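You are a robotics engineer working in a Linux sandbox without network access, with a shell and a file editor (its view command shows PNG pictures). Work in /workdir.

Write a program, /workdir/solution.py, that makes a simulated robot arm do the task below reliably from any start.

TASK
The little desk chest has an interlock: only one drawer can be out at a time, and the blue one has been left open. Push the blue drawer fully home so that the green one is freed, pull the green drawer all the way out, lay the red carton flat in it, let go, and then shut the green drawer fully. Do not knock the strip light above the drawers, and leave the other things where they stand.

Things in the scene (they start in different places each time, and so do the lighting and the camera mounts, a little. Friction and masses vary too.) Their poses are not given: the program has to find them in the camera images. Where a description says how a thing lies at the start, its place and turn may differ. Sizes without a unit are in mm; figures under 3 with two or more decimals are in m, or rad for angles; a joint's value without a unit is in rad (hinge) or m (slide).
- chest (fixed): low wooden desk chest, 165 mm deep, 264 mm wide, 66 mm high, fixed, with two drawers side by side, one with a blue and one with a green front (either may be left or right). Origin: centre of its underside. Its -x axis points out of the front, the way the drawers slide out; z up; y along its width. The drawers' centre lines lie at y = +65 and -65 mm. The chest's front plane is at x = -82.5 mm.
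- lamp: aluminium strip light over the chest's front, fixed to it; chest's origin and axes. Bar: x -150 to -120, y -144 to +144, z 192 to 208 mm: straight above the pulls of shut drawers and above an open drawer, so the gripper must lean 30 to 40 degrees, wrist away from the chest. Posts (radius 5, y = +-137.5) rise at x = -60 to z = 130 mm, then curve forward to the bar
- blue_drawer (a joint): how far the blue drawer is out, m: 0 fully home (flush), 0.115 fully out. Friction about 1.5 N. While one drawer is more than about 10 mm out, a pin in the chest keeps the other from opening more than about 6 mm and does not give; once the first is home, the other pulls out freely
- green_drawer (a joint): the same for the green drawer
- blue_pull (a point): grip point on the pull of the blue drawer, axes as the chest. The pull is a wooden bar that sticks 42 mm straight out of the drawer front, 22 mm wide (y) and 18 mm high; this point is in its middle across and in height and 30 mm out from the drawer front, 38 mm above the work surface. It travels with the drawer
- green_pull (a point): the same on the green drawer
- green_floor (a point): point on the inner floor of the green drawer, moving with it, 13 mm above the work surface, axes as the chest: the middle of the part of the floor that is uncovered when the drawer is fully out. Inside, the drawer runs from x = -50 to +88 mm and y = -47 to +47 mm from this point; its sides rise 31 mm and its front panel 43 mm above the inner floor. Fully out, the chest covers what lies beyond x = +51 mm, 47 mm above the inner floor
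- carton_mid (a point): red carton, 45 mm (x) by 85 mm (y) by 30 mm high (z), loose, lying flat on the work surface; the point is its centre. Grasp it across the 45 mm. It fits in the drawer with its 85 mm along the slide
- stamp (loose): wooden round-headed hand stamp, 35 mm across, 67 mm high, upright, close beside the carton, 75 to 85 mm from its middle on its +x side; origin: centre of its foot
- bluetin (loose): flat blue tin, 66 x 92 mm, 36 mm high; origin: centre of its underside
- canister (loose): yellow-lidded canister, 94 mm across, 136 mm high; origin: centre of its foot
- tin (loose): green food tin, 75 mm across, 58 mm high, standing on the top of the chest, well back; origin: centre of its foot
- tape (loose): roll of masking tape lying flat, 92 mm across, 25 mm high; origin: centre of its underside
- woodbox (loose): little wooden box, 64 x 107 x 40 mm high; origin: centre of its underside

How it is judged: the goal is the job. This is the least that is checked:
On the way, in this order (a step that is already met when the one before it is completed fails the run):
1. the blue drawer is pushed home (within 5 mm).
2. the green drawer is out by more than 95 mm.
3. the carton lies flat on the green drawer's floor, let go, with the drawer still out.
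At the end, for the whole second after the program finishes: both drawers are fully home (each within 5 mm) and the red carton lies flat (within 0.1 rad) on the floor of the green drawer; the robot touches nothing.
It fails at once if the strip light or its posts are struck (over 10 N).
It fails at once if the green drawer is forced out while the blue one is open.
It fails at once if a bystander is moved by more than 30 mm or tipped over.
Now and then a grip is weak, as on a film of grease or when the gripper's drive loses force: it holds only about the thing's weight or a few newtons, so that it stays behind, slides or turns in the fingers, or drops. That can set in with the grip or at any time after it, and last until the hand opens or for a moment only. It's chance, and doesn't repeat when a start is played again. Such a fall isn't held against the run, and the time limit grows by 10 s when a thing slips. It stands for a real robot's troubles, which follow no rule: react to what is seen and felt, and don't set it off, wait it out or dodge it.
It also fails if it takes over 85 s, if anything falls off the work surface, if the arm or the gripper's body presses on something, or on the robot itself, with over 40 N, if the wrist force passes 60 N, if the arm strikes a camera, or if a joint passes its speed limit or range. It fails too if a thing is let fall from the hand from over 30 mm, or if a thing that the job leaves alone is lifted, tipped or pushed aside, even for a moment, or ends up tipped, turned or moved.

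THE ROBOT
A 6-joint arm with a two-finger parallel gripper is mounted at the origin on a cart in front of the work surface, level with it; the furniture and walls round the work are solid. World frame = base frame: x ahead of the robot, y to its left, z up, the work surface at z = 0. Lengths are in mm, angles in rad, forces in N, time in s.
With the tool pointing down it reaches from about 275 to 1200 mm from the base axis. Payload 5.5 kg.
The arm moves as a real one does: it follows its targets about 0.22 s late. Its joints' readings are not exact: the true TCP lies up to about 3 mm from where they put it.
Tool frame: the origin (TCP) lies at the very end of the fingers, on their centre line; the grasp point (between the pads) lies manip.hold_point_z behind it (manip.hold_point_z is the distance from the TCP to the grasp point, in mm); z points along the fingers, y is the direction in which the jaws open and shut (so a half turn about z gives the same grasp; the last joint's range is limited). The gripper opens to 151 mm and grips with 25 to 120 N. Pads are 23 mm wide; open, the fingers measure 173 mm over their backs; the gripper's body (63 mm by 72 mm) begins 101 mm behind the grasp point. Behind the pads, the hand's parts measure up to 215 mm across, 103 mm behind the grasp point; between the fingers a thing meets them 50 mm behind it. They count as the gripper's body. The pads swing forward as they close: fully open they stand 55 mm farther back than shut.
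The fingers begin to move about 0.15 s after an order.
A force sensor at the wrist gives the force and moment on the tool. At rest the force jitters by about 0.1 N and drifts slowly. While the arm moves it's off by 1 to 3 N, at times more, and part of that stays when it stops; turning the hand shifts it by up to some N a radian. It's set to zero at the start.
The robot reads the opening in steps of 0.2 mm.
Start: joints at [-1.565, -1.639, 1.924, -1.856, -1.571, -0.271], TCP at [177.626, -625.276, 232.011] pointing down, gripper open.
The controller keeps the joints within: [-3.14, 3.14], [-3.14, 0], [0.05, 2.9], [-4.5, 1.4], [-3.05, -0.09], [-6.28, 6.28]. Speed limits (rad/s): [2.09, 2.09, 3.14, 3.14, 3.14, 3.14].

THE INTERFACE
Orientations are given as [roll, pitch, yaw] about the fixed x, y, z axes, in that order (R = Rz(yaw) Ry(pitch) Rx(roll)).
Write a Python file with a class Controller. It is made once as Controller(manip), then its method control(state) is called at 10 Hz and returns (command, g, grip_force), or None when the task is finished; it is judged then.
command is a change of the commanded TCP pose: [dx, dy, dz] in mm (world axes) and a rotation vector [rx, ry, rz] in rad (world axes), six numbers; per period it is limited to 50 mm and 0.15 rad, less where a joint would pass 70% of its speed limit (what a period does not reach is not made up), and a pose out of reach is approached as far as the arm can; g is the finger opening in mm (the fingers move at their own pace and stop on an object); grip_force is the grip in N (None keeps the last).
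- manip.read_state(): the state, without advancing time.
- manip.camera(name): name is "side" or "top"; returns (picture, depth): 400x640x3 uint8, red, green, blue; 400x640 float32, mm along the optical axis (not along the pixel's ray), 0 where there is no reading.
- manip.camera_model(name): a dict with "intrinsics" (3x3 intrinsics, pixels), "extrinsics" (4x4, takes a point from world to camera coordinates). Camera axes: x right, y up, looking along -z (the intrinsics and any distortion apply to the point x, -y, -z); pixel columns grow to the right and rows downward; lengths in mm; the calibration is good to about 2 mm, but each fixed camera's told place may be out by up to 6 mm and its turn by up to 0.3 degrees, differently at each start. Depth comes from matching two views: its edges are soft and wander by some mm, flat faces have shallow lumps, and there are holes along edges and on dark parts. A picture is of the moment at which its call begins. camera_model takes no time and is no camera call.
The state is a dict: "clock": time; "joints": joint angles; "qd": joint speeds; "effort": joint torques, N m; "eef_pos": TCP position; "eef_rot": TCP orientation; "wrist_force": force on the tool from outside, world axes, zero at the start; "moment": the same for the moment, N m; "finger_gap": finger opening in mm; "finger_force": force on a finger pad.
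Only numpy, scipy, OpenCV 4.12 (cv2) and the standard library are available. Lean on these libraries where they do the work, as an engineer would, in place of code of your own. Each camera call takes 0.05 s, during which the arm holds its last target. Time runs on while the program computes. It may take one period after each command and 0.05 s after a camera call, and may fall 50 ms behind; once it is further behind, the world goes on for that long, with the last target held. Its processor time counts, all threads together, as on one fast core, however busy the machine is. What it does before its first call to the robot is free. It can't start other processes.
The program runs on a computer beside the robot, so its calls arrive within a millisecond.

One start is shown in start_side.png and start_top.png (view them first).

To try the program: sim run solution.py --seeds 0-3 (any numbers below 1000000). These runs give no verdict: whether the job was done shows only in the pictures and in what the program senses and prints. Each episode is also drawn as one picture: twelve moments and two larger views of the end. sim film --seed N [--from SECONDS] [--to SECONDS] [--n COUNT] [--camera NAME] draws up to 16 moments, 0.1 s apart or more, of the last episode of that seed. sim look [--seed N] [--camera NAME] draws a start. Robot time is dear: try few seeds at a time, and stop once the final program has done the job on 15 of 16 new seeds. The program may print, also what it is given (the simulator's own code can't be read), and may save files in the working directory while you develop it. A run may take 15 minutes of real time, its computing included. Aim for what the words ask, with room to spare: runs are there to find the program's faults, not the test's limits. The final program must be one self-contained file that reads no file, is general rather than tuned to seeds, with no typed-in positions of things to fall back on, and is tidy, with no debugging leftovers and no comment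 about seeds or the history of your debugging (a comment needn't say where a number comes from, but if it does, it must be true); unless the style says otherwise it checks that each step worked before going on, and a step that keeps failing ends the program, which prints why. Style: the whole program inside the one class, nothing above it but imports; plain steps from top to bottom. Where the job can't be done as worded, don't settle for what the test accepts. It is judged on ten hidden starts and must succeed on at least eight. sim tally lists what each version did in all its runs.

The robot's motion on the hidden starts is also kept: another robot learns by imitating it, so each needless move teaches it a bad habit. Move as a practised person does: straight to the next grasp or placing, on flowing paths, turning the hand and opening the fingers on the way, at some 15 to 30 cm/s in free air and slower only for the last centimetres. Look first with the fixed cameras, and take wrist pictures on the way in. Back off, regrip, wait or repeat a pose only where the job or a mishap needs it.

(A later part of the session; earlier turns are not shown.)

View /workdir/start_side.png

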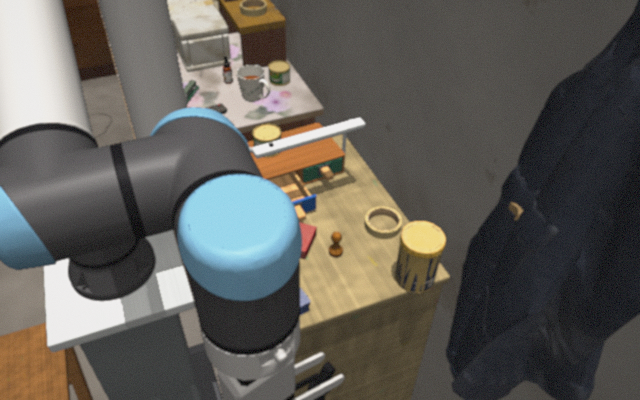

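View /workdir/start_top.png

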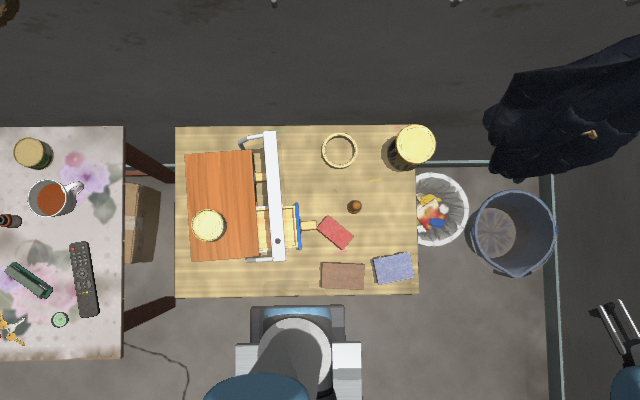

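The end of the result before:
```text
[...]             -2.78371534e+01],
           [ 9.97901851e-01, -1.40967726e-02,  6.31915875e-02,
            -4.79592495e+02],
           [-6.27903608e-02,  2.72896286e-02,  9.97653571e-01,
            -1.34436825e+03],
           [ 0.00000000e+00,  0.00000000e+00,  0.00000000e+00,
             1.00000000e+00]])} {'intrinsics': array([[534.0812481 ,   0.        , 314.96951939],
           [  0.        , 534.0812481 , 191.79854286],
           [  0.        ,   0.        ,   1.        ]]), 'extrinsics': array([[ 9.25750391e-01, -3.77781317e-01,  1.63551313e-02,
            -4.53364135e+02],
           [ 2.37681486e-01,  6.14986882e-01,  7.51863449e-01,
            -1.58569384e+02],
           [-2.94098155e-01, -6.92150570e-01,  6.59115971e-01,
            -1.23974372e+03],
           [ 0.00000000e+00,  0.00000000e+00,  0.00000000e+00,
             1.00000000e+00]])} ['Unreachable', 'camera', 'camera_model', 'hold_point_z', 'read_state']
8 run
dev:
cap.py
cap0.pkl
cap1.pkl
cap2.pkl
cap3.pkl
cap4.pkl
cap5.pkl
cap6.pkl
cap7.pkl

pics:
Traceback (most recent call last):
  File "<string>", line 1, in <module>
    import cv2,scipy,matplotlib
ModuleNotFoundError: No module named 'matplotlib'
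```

```bash
cd /workdir/dev; cat > v.py <<'E'
import pickle,numpy as np,cv2
def cloud(dep,m):
    K=np.array(m['intrinsics']);E=np.linalg.inv(m['extrinsics'])
    v,u=np.mgrid[:400,:640]
    P=np.stack([(u-K[0,2])/K[0,0]*dep,-(v-K[1,2])/K[1,1]*dep,-dep],-1)
    return P@E[:3,:3].T+E[:3,3]
if __name__=='__main__':
    T=[];S=[]
    for i in range(8):
        d=pickle.load(open(f'cap{i}.pkl','rb'))
        T.append(cv2.resize(d['top'][0][0][100:320,160:460],None,fx=2,fy=2,interpolation=cv2.INTER_CUBIC))
        S.append(cv2.resize(d['side'][0][0][100:320,160:460],None,fx=2,fy=2,interpolation=cv2.INTER_CUBIC))
        print(np.linalg.inv(d['topm']['extrinsics'])[:3,3],np.linalg.inv(d['sidem']['extrinsics'])[:3,3])
    for n,L in(('t',T),('s',S)):
        L=L+[L[0]*0]
        cv2.imwrite(n+'.png',np.vstack([np.hstack(L[i:i+3]) for i in(0,3,6)])[...,::-1])
E
python3 v.py
```

View /workdir/dev/t.png

View /workdir/dev/s.png

```text
[ 392.41340226   -6.82303288 1375.53225776] [ 108.56729424 -907.83634006  972.71747085]
[ 378.68532492  -14.34759847 1404.40122937] [ 113.64636583 -912.88899192  967.80454472]
[ 393.93563524  -14.7737199  1399.31813427] [  90.5989777  -915.34572089  964.50105151]
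[ 392.63717202    3.86756167 1380.01601019] [  90.98498981 -912.82794286  949.51490703]
[ 369.02259923   -8.43177852 1402.13819799] [ 119.52312386 -918.03033504  958.59769784]
[ 394.60347601   -8.61630716 1372.12999704] [  97.584422   -906.56594248  973.27955993]
[ 376.80265634  -27.15543232 1403.03633922] [  93.83285592 -917.88846028  973.73444266]
[ 393.73337349    2.10258512 1372.25343167] [  92.78469064 -931.84373306  943.77224062]
```

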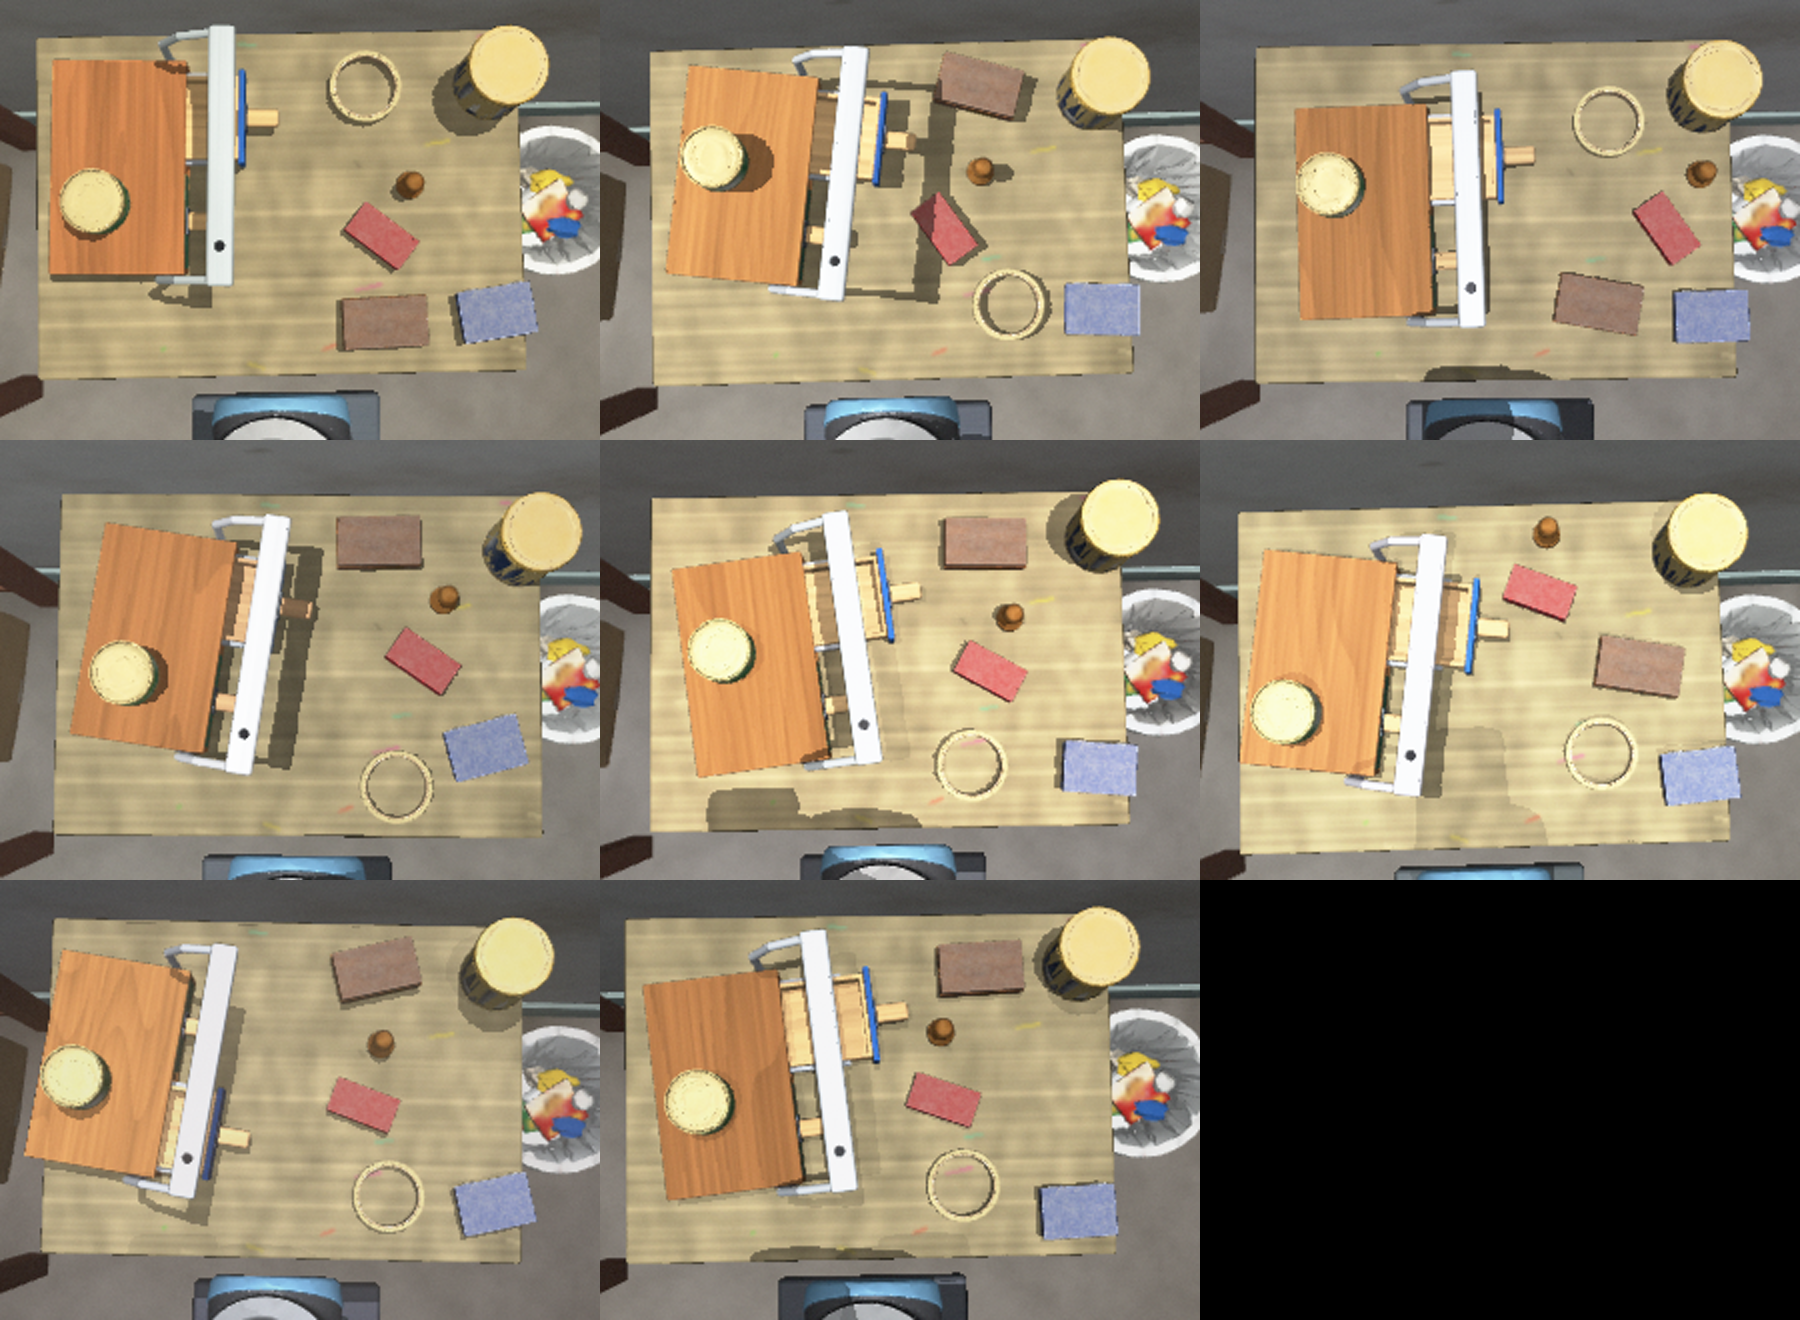

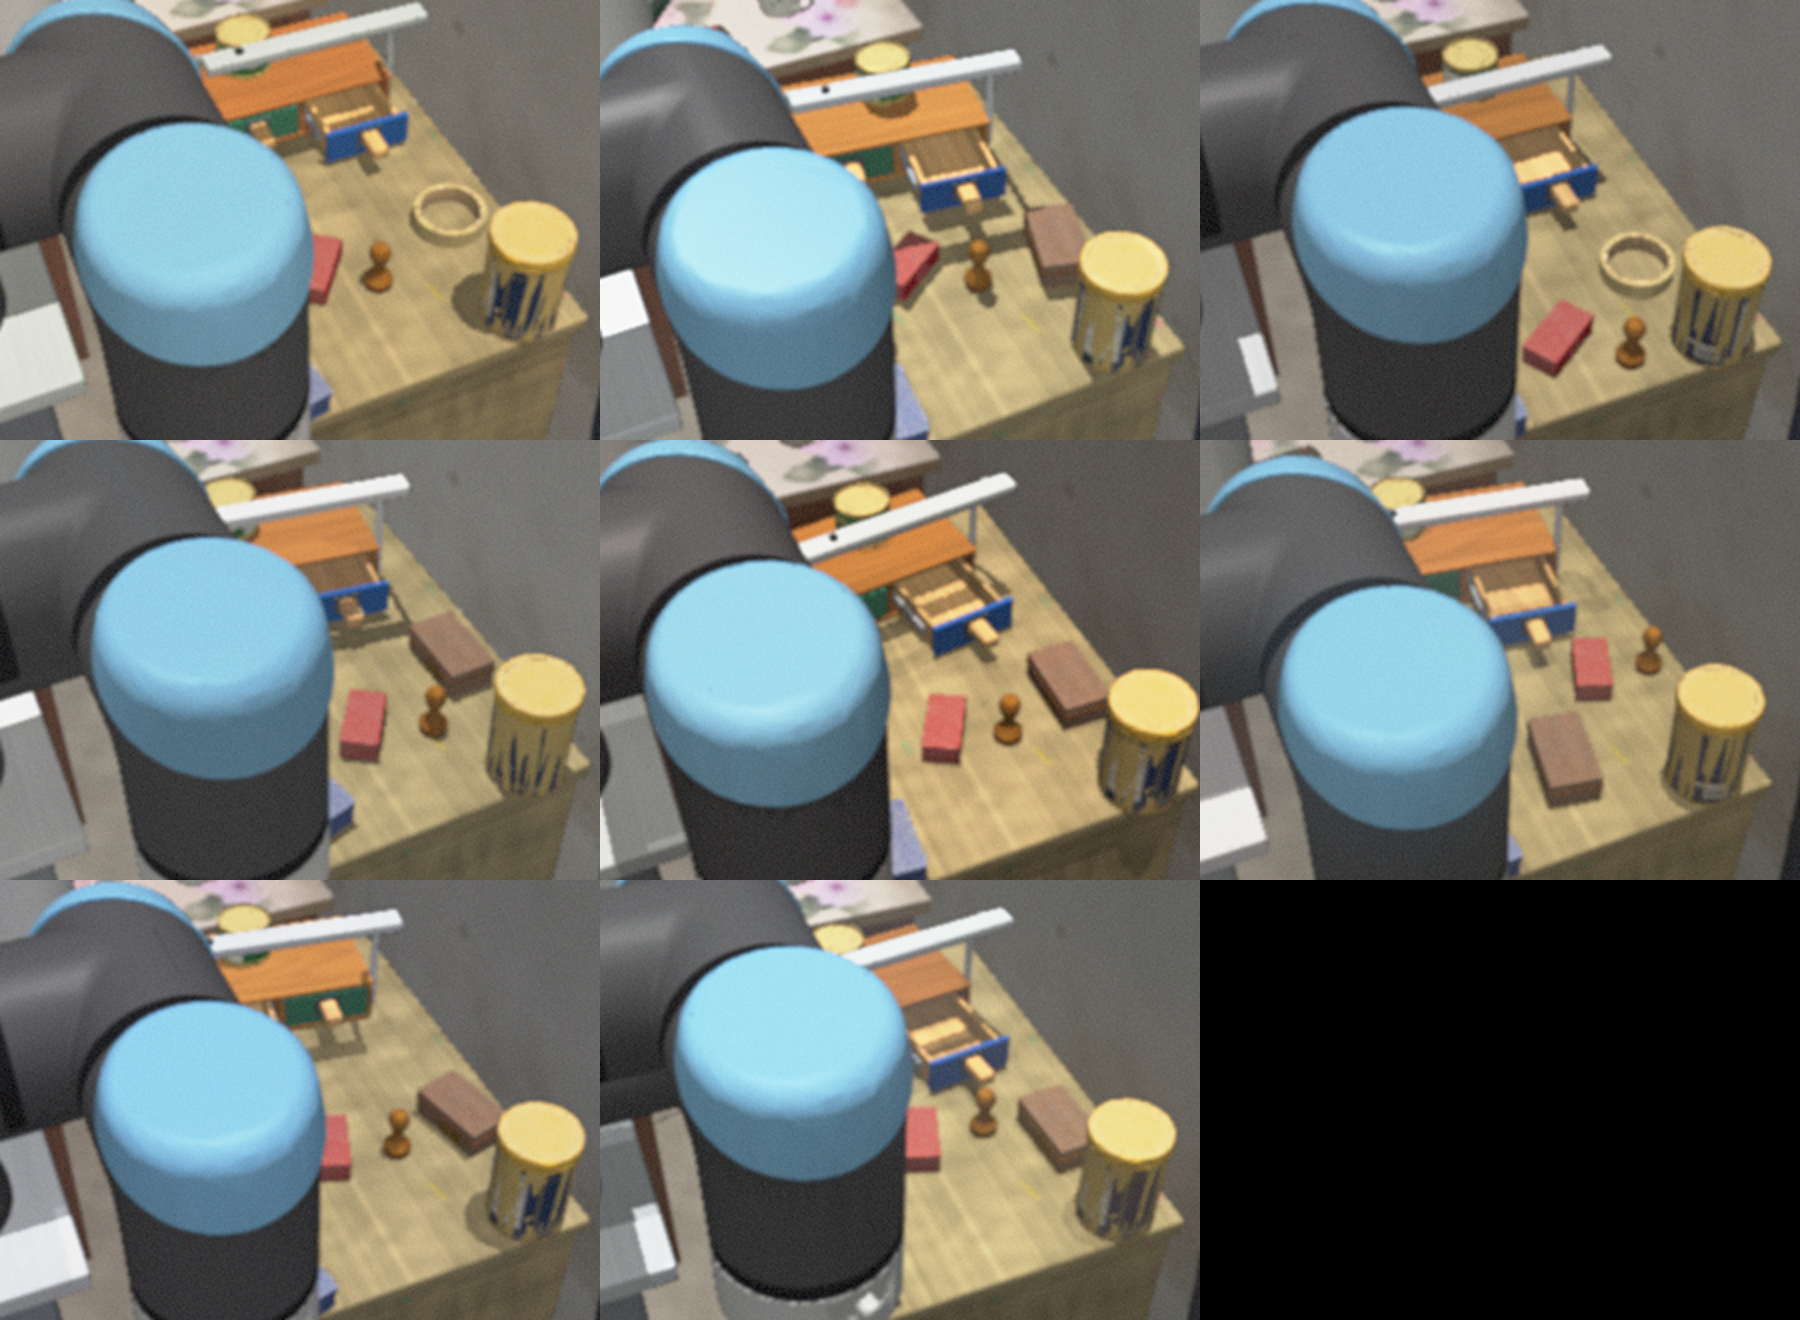

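```bash
cd /workdir/dev; cat > h.py <<'E'
from v import *
T=[]
for i in range(8):
    d=pickle.load(open(f'cap{i}.pkl','rb'))
    for c in('top','side'):
        dep=d[c][0][1];P=cloud(dep,d[c+'m'])
        m=(dep>0)&(abs(P[...,2])<15)&(P[...,0]>240)&(P[...,0]<700)&(abs(P[...,1])<330)
        p=P[m];
        for k in range(4):
            A=np.c_[p[:,0]-450,p[:,1],np.ones(len(p))];co=np.linalg.lstsq(A,p[:,2],rcond=None)[0];r=p[:,2]-A@co;p=p[abs(r)<2.5*r.std()]
        dd=(d[c][1][1]-dep)[m&(d[c][1][1]>0)]
        print(i,c,len(p),np.degrees(co[:2]).round(2),co[2].round(1),r.std().round(2),'frame diff',np.median(abs(dd)),np.percentile(p[:,0],[.2,99.8]).round(),np.percentile(p[:,1],[.2,99.8]).round())
        if c=='top' and i<4:
            for lo,hi in((-10,100),(-8,8)):
                im=cv2.applyColorMap(np.uint8(np.clip((P[...,2]-lo)/(hi-lo),0,1)*255),cv2.COLORMAP_TURBO);im[dep==0]=0
                T.append(cv2.resize(im[100:320,160:460],None,fx=2,fy=2,interpolation=cv2.INTER_NEAREST))
cv2.imwrite('h.png',np.vstack([np.hstack(T[i:i+2]) for i in(0,2,4,6)]))
E
python3 h.py
```

View /workdir/dev/h.png

```text
0 top 22040 [-0.05  0.15] 2.3 4.41 frame diff 3.3634644 [275. 699.] [-293.  307.]
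0 side 9895 [0.27 0.48] 2.7 4.39 frame diff 3.402954 [380. 699.] [-320.  142.]
1 top 20348 [0.45 0.22] 1.4 4.54 frame diff 3.4725342 [281. 699.] [-298.  303.]
1 side 8717 [-0.16  0.94] 6.1 4.03 frame diff 3.3632812 [369. 699.] [-312.  118.]
2 top 20123 [ 0.1  -0.39] 4.1 4.24 frame diff 3.420288 [279. 699.] [-306.  297.]
2 side 8010 [-0.64  0.58] 3.3 5.35 frame diff 3.5552979 [380. 700.] [-319.  194.]
3 top 21397 [ 0.07 -0.01] 0.9 4.57 frame diff 3.4419556 [281. 699.] [-299.  303.]
3 side 7210 [-0.32  0.9 ] -1.3 4.86 frame diff 3.286377 [386. 699.] [-317.  165.]
4 top 20099 [-0.13  0.2 ] -3.9 4.77 frame diff 3.5557861 [277. 699.] [-303.  301.]
4 side 7785 [-0.31  0.32] 11.3 2.8 frame diff 3.2351074 [349. 699.] [-322.  210.]
5 top 21432 [-0.03  0.05] -4.6 4.48 frame diff 3.2946777 [272. 699.] [-297.  305.]
5 side 7724 [-0.27  0.73] 4.0 4.85 frame diff 3.649292 [388. 699.] [-315.  196.]
6 top 21706 [ 0.09 -0.08] -1.8 4.43 frame diff 3.5003662 [278. 699.] [-309.  298.]
6 side 8664 [0.5  0.05] 0.6 3.88 frame diff 3.477295 [389. 699.] [-312.  190.]
7 top 18168 [0.39 0.05] 7.9 3.65 frame diff 3.2698975 [280. 700.] [-299.  301.]
7 side 8759 [-0.6   1.16] 2.0 4.49 frame diff 3.1692505 [363. 699.] [-309.  240.]
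```

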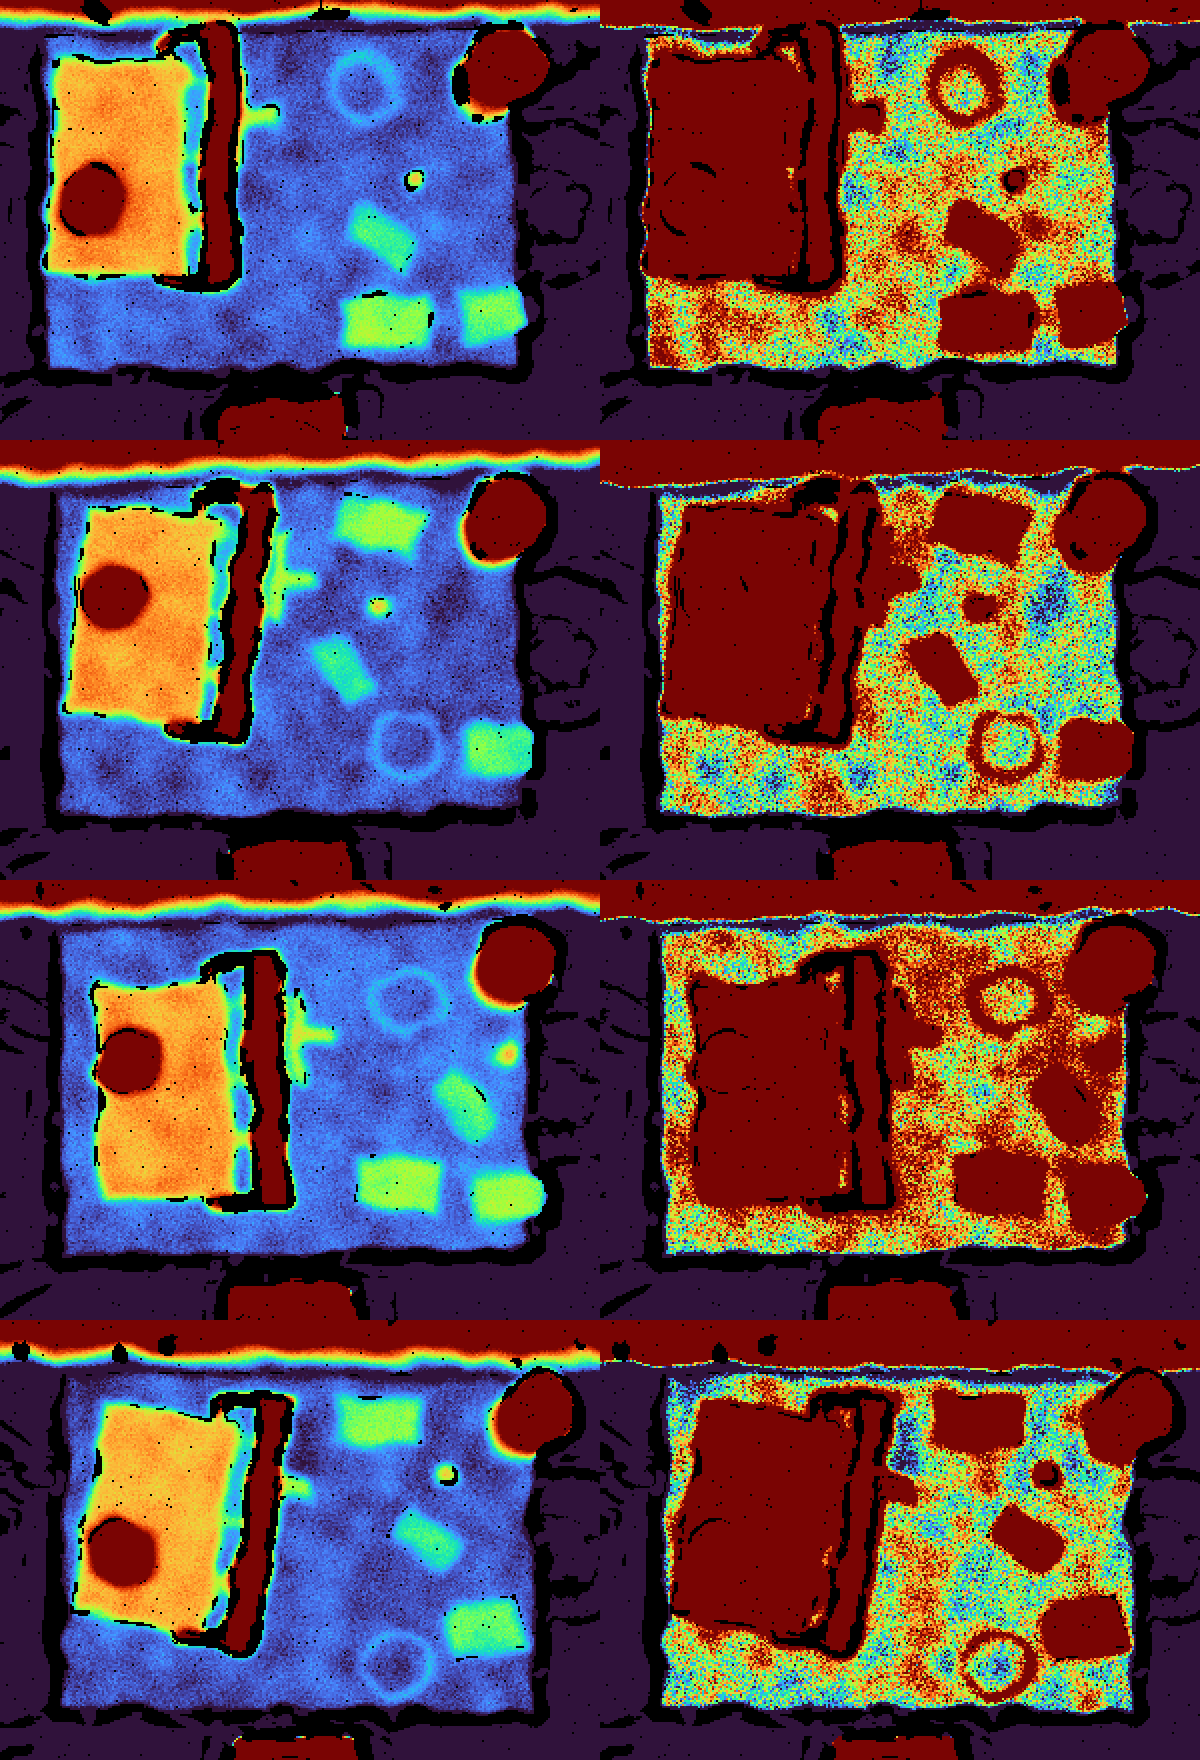

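```bash
cd /workdir/dev; cat > k.py <<'E'
from v import *
def fk(q):
    d=[180.7,0,0,174.15,119.85,116.55];a=[0,-612.7,-571.55,0,0,0];al=[np.pi/2,0,0,np.pi/2,-np.pi/2,0]
    T=np.diag([-1.,-1,1,1]);L=[]
    for i in range(6):
        c,s,ca,sa=np.cos(q[i]),np.sin(q[i]),np.cos(al[i]),np.sin(al[i])
        T=T@np.array([[c,-s*ca,s*sa,a[i]*c],[s,c*ca,-c*sa,a[i]*s],[0,sa,ca,d[i]],[0,0,0,1]]);L.append(T)
    return L
if __name__=='__main__':
  for i in range(8):
    d=pickle.load(open(f'cap{i}.pkl','rb'))
    if i==0:
        for T in fk(d['st']['joints']):print(T[:3,3].round(1))
        print(T.round(3))
    P=cloud(d['top'][0][1],d['topm']);m=(d['top'][0][1]>0)&(P[...,0]>690)&(abs(P[...,1])<250)
    print([np.median(P[m&(abs(P[...,2]-z)<20)][:,0]).round() for z in(100,250,400,600)])
  d=pickle.load(open('cap1.pkl','rb'));im=d['top'][0][0]
  h=cv2.cvtColor(im,cv2.COLOR_RGB2HSV_FULL)[100:320,160:460]
  h[...,0]=np.clip((h[...,0]+np.uint8(20)).astype(int)*4,0,255)
  o=[im[100:320,160:460,::-1]]+[cv2.applyColorMap(h[...,k].copy(),cv2.COLORMAP_TURBO) for k in range(3)]
  o=[cv2.resize(x,None,fx=3,fy=3,interpolation=cv2.INTER_NEAREST) for x in o]
  cv2.imwrite('c.png',np.vstack([np.hstack(o[:2]),np.hstack(o[2:])]))
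  H=cv2.cvtColor(im.astype('f4')/255,cv2.COLOR_RGB2HSV)
  for n,(x,y) in dict(chest=(150,230),carton=(355,235),cartsh=(330,208),box=(380,85),table=(200,350),stamp=(381,168),blue=(281,130),lamp=(245,170),pull=(296,140),tin=(500,310)).items():
    print(n,im[100+y//2,160+x//2],H[100+y//2,160+x//2])
E
python3 k.py
```

View /workdir/dev/c.png

```text
[  0.    0.  180.7]
[-2.00e-01  4.16e+01  7.92e+02]
[   2.9 -506.8  631. ]
[ 177.1 -505.8  631. ]
[ 177.8 -625.7  631. ]
[ 177.8 -625.7  514.5]
[[-9.62000e-01 -2.73000e-01 -0.00000e+00  1.77780e+02]
 [-2.73000e-01  9.62000e-01 -0.00000e+00 -6.25673e+02]
 [ 0.00000e+00 -0.00000e+00 -1.00000e+00  5.14466e+02]
 [ 0.00000e+00  0.00000e+00  0.00000e+00  1.00000e+00]]
[np.float64(715.0), np.float64(716.0), np.float64(716.0), np.float64(716.0)]
[np.float64(727.0), np.float64(725.0), np.float64(726.0), np.float64(724.0)]
[np.float64(720.0), np.float64(720.0), np.float64(721.0), np.float64(720.0)]
[np.float64(723.0), np.float64(725.0), np.float64(725.0), np.float64(725.0)]
[np.float64(721.0), np.float64(719.0), np.float64(720.0), np.float64(720.0)]
[np.float64(716.0), np.float64(716.0), np.float64(717.0), np.float64(717.0)]
[np.float64(724.0), np.float64(723.0), np.float64(722.0), np.float64(721.0)]
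[np.float64(719.0), np.float64(720.0), np.float64(719.0), np.float64(717.0)]
chest [226 157  93] [28.872173    0.58849555  0.8862745 ]
carton [210 121 114] [4.374998  0.4571428 0.8235294]
cartsh [108  62  58] [4.799997   0.46296284 0.42352942]
box [164 136 120] [21.818172    0.26829267  0.6431373 ]
table [197 180 137] [42.99998     0.30456847  0.77254903]
stamp [193 130  67] [29.999994    0.6528496   0.75686276]
blue [ 56 110 195] [216.69066     0.7128204   0.7647059]
lamp [248 249 251] [2.2000020e+02 1.1952189e-02 9.8431373e-01]
pull [252 231 166] [45.34882    0.3412698  0.9882353]
tin [160 167 196] [2.2833334e+02 1.8367343e-01 7.6862746e-01]
```

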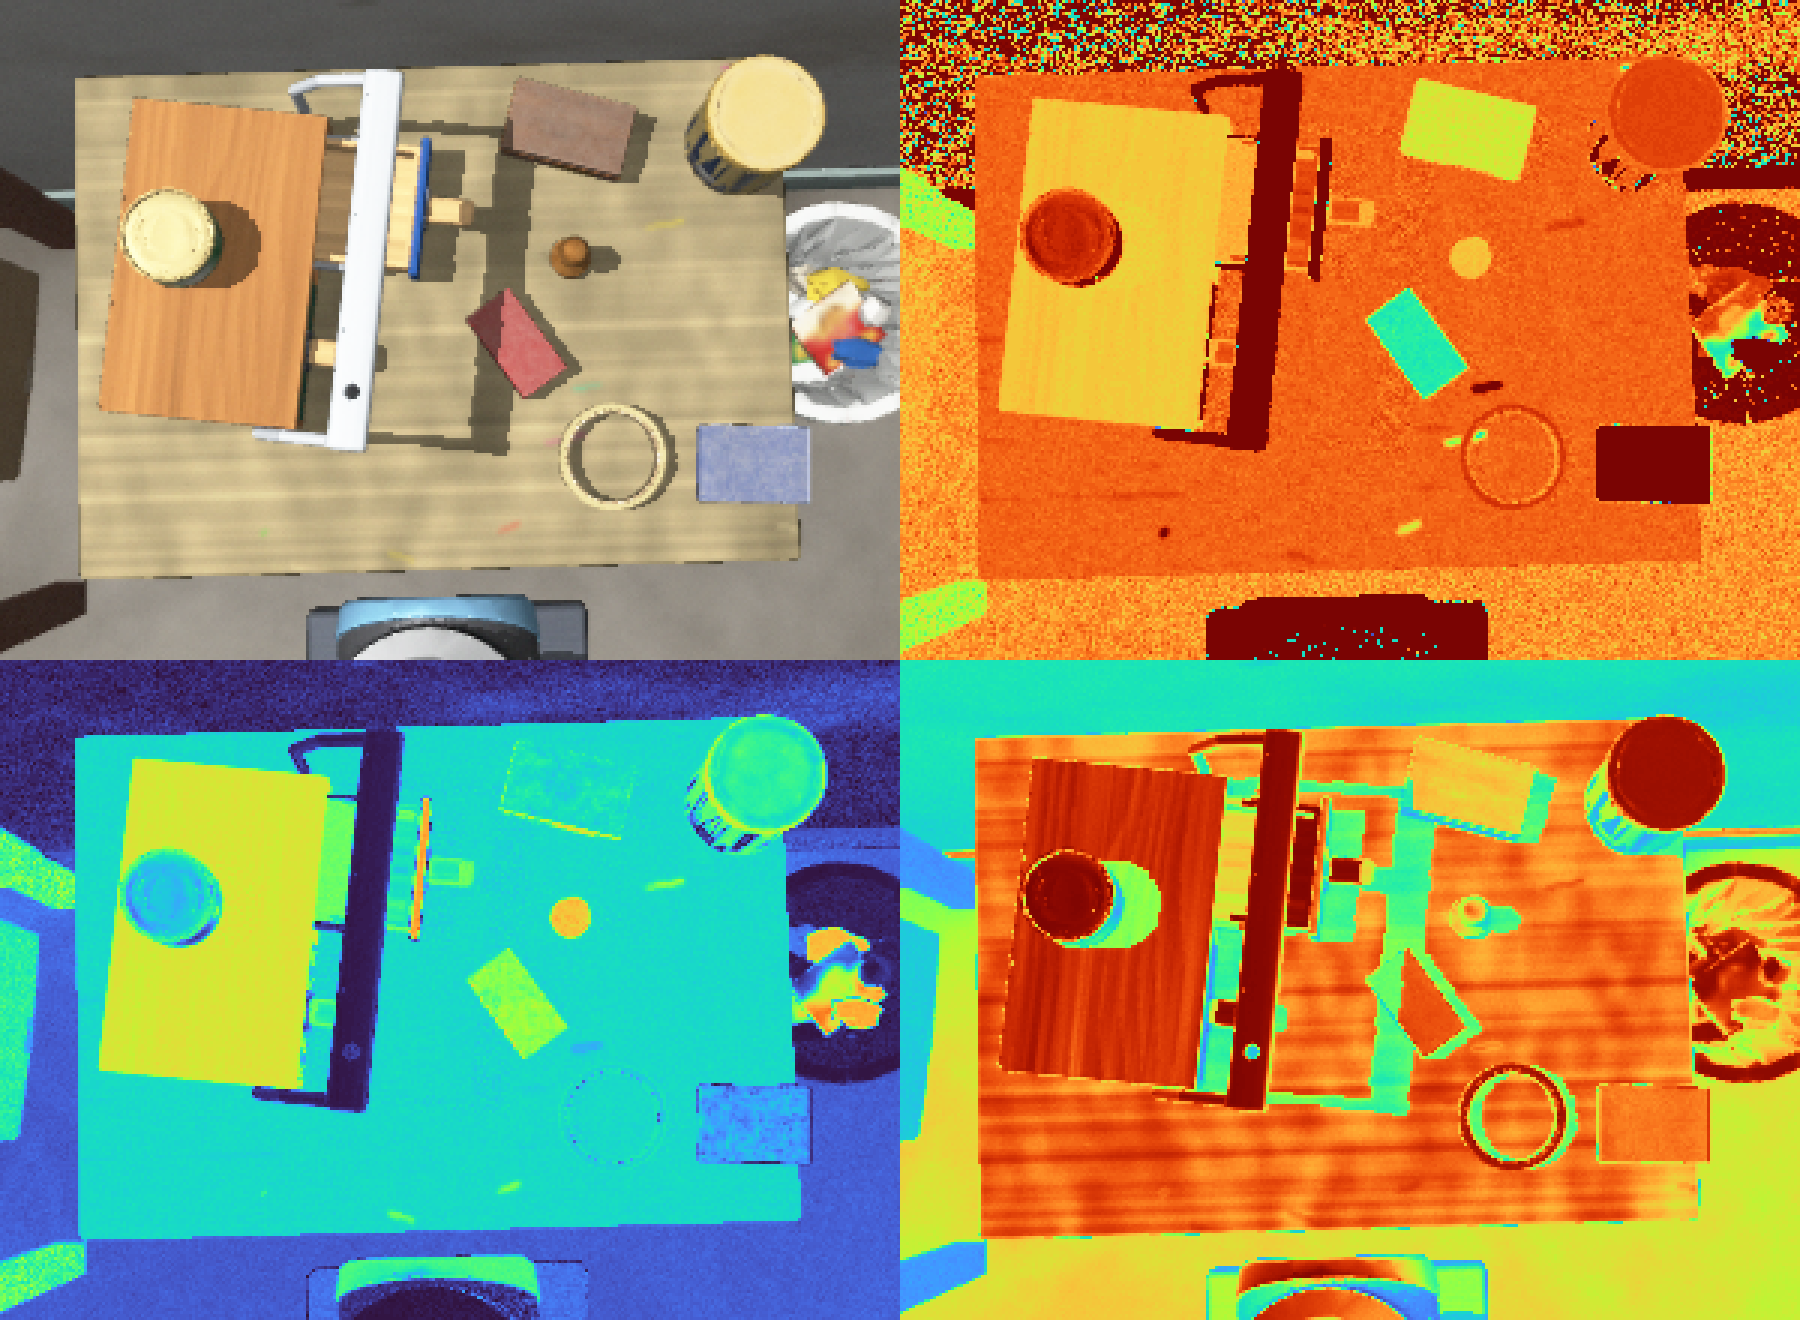

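```bash
cd /workdir/dev; cat > base.py <<'E'
import cv2
import numpy as np
from scipy.ndimage import map_coordinates, uniform_filter1d
from scipy.optimize import minimize
from scipy.spatial.transform import Rotation


class Base:
    DT=0.1
    LEAN=np.radians(39)
    def __init__(self, manip):
        self.manip=manip
        self.steps=self.run()
    def control(self,state):
        self.state=state
        return next(self.steps,None)

    def look(self, name="top"):
        picture, depth = self.manip.camera(name)
        model = self.manip.camera_model(name)
        self.K = np.array(model["intrinsics"], float)
        self.eye = np.linalg.inv(model["extrinsics"])
        v, u = np.indices(depth.shape, np.float32)
        rays = np.dstack([(u - self.K[0, 2]) / self.K[0, 0], (self.K[1, 2] - v) / self.K[1, 1], -np.ones_like(u)])
        self.rays = rays @ self.eye[:3, :3].T
        self.height = np.where(depth > 0, self.eye[2, 3] + self.rays[..., 2] * depth, np.nan)
        self.hue, self.sat, self.val = cv2.split(cv2.cvtColor(picture.astype(np.float32) / 255, cv2.COLOR_RGB2HSV))
        self.picture=picture
    def on_plane(self, mask, z):
        rays = self.rays[mask]
        return self.eye[:3, 3] + rays * ((z - self.eye[2, 3]) / rays[:, 2:])
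    def pixels(self, points):
        x, y, z = ((points - self.eye[:3, 3]) @ self.eye[:3, :3]).T
        return [self.K[1, 2] + self.K[1, 1] * y / z, self.K[0, 2] - self.K[0, 0] * x / z]
    def coloured(self, hue, spread, sat):
        return (abs((self.hue - hue + 180) % 360 - 180) < spread) & (self.sat > sat) & (self.val > 0.08)
    @staticmethod
    def blobs(mask):
        n, labels, stats, _ = cv2.connectedComponentsWithStats(mask.astype(np.uint8))
        return [labels == i for i in 1 + np.argsort(-stats[1:, cv2.CC_STAT_AREA])[:6]]
    @staticmethod
    def rectangle(points):
        centre, size, angle = cv2.minAreaRect(points[:, :2].astype(np.float32))
        return np.array([*centre, 0]), np.radians(angle + 90 * (size[0] < size[1])), max(size), min(size)
    @staticmethod
    def turn(yaw):
        c,s=np.cos(yaw),np.sin(yaw)
        return np.array([[c,-s,0],[s,c,0],[0,0,1]])
    def find_chest(self):
        wood = self.coloured(27, 11, 0.42) & (abs(self.height - 66) < 20)
        for blob in self.blobs(wood):
            centre, yaw, length, width = self.rectangle(self.on_plane(blob, 66))
            if abs(length - 264) < 25 and abs(width - 165) < 25:
                break
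        else:
            raise RuntimeError("the chest is not in view")
        def lamp_sat(yaw):
            bar = np.linspace([-135, -120, 208], [-135, 120, 208], 25)
            return np.median(map_coordinates(self.sat, self.pixels(centre + bar @ self.turn(yaw).T), order=1))
        yaw = min(yaw - np.pi / 2, yaw + np.pi / 2, key=lamp_sat)
        edges = [([82.5, -125, 66], [82.5, 125, 66], [-1, 0, 0]),
                 ([-45, 132, 66], [78, 132, 66], [0, -1, 0]),
                 ([-45, -132, 66], [78, -132, 66], [0, 1, 0]),
                 ([-120, -125, 208], [-120, 125, 208], [1, 0, 0]),
                 ([-150, -125, 200], [-150, 125, 200], [-1, 0, 0])]
        points = np.vstack([np.linspace(a, b, 40) for a, b, _ in edges])
        across = np.repeat([e[2] for e in edges], 40, axis=0)
        soft = cv2.GaussianBlur(self.sat, (0, 0), 1)
        both=np.vstack([points+2.5*across,points-2.5*across])
        def cost(p):
            s = map_coordinates(soft, self.pixels(both @ self.turn(p[2] / 150).T + [p[0], p[1], 0]), order=1)
            return s[200:].sum() - s[:200].sum()
        start = np.array([*centre[:2], yaw * 150])
        fit = minimize(cost, start, method="Nelder-Mead", options=dict(initial_simplex=start + 3 * np.eye(4, 3), xatol=0.05))
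        self.origin = np.array([*fit.x[:2], 0]); self.axes = self.turn(fit.x[2] / 150)
        self.dbg=(fit.x-start,fit.fun,length,width)
    def local(self,p): return (p-self.origin)@self.axes
    def world(self,x,y,z): return self.origin+self.axes@[x,y,z]
    def panel(self,colour):
        mask=self.coloured(*{'blue':(217,18,.45),'green':(150,35,.3)}[colour])
        p=self.local(self.on_plane(mask,56))
        return p[(p[:,0]>-215)&(p[:,0]<-70)&(abs(p[:,1])<125)]
    def hand(self,axes,lean=None):
        return Rotation.from_matrix(axes)*Rotation.from_euler('y',np.pi-(lean or self.LEAN))

    def move(self,*legs,until=None):
        times=[0];poses=[np.r_[self.pos,0,0,0]];gaps=[]
        start=self.rot
        for pos,rot,speed,gap in legs:
            pose=np.r_[pos,(rot*start.inv()).as_rotvec()]
            step=pose-poses[-1]
            times.append(times[-1]+max(np.linalg.norm(step[:3])/speed,np.linalg.norm(step[3:])/0.9,1e-3))
            poses.append(pose);gaps.append(gap)
        t=np.arange(-0.1,times[-1]+0.3,0.02)
        path=uniform_filter1d(np.array([np.interp(t,times,c) for c in np.transpose(poses)]),21,mode='nearest').T
        for ti,pose in zip(t[::5],path[::5]):
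            if until and until(): return True
            self.gap=gaps[min(np.searchsorted(times[1:],ti),len(gaps)-1)]
            yield self.command(pose[:3],Rotation.from_rotvec(pose[3:])*start)
        yield self.command(legs[-1][0],legs[-1][1])
    def command(self,pos,rot):
        d=np.r_[pos-self.pos,(rot*self.rot.inv()).as_rotvec()]
        self.pos,self.rot=np.array(pos),rot
        return d,self.gap,self.grip
    def wait(self,n):
        for _ in range(n): yield self.command(self.pos,self.rot)
E
cat > tp.py <<'E'
from base import *
import pickle,time,sys
class M:
    def __init__(s,i): s.d=pickle.load(open(f'cap{i}.pkl','rb'));s.k=0
    def camera(s,n): return s.d[n][s.k]
    def camera_model(s,n): return s.d[n+'m']
if __name__=='__main__':
  Base.run=lambda s:None
  T=[]
  for i in range(8):
    b=Base(M(i));t=time.time();b.look();t1=time.time();b.find_chest();t2=time.time()
    print(i,b.origin.round(1),np.degrees(np.arctan2(b.axes[1,0],b.axes[0,0])).round(2),np.round(b.dbg[0],1),np.round(b.dbg[1:],1),round(t1-t,3),round(t2-t1,3))
    for c in('blue','green'):
        p=b.panel(c);print('   ',c,len(p),np.percentile(p[:,:2],[3,50,97],axis=0).T.round(1).tolist() if len(p) else '')
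    X,Y=np.meshgrid(np.arange(-260,100,.6),np.arange(160,-160,-.6))
    r,c=b.pixels(np.c_[X.ravel(),Y.ravel(),X.ravel()*0+66]@b.axes.T+b.origin)
    im=cv2.remap(b.picture,c.reshape(X.shape).astype('f4'),r.reshape(X.shape).astype('f4'),cv2.INTER_CUBIC)
    cv2.rectangle(im,(int((260-82.5)/.6),int(28/.6)),(int((260+82.5)/.6),int(292/.6)),(0,255,255))
    T.append(im[...,::-1])
  T.append(T[0]*0)
  cv2.imwrite('t.png',np.vstack([np.hstack(T[i:i+3]) for i in(0,3,6)]))
E
python3 tp.py
```

View /workdir/dev/t.png

```text
0 [528.4 203.5   0. ] 88.76 [-0.5  2.8  2.8] [-40.4 262.9 166.7] 0.046 0.018
    blue 137 [[-154.4, -151.5, -146.8], [-115.5, -60.7, -6.4]]
    green 22 [[-84.1, -83.9, -83.4], [35.1, 96.2, 120.4]]
1 [538.6 183.    0. ] 82.81 [ 0.1  1.7 -0.7] [-36.6 264.4 168.7] 0.011 0.016
    blue 137 [[-170.9, -167.3, -163.7], [-117.1, -60.9, -7.4]]
    green 22 [[-85.6, -84.9, -84.1], [15.3, 88.4, 120.7]]
2 [485.2 156.1   0. ] 91.5 [-0.2  0.5  0.2] [-34.7 263.2 164.9] 0.008 0.015
    blue 132 [[-175.2, -172.0, -168.7], [-118.2, -64.9, -7.1]]
    green 6 [[-84.4, -84.3, -84.2], [42.7, 80.9, 119.2]]
3 [519.4 179.1   0. ] 81.33 [-0.1  1.   0.2] [-36.7 263.1 166.7] 0.007 0.016
    blue 0 
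    green 12 [[-84.7, -84.4, -84.2], [11.3, 65.4, 119.2]]
4 [480.1 171.8   0. ] 96.98 [ 0.3  0.7 -2.6] [-37.8 262.4 165.3] 0.007 0.015
    blue 130 [[-183.6, -180.0, -176.8], [-119.6, -61.7, -7.1]]
    green 0 
5 [500.7 199.2   0. ] 82.39 [ 0.3  0.7 -1.6] [-35.7 261.6 164.5] 0.007 0.016
    blue 141 [[-185.6, -182.1, -178.8], [-119.3, -62.9, -8.8]]
    green 25 [[-85.7, -85.0, -84.0], [13.4, 45.9, 115.8]]
6 [511.3 218.2   0. ] 81.8 [ 0.3  3.  -1.6] [-36.8 264.4 161.4] 0.008 0.016
    blue 25 [[-146.5, -144.9, -143.4], [66.6, 104.4, 122.1]]
    green 0 
7 [491.3 179.2   0. ] 96.36 [-0.4  3.4  0.1] [-39.2 263.3 171.2] 0.013 0.016
    blue 131 [[-193.5, -190.1, -187.0], [-120.2, -65.0, -7.5]]
    green 0
```

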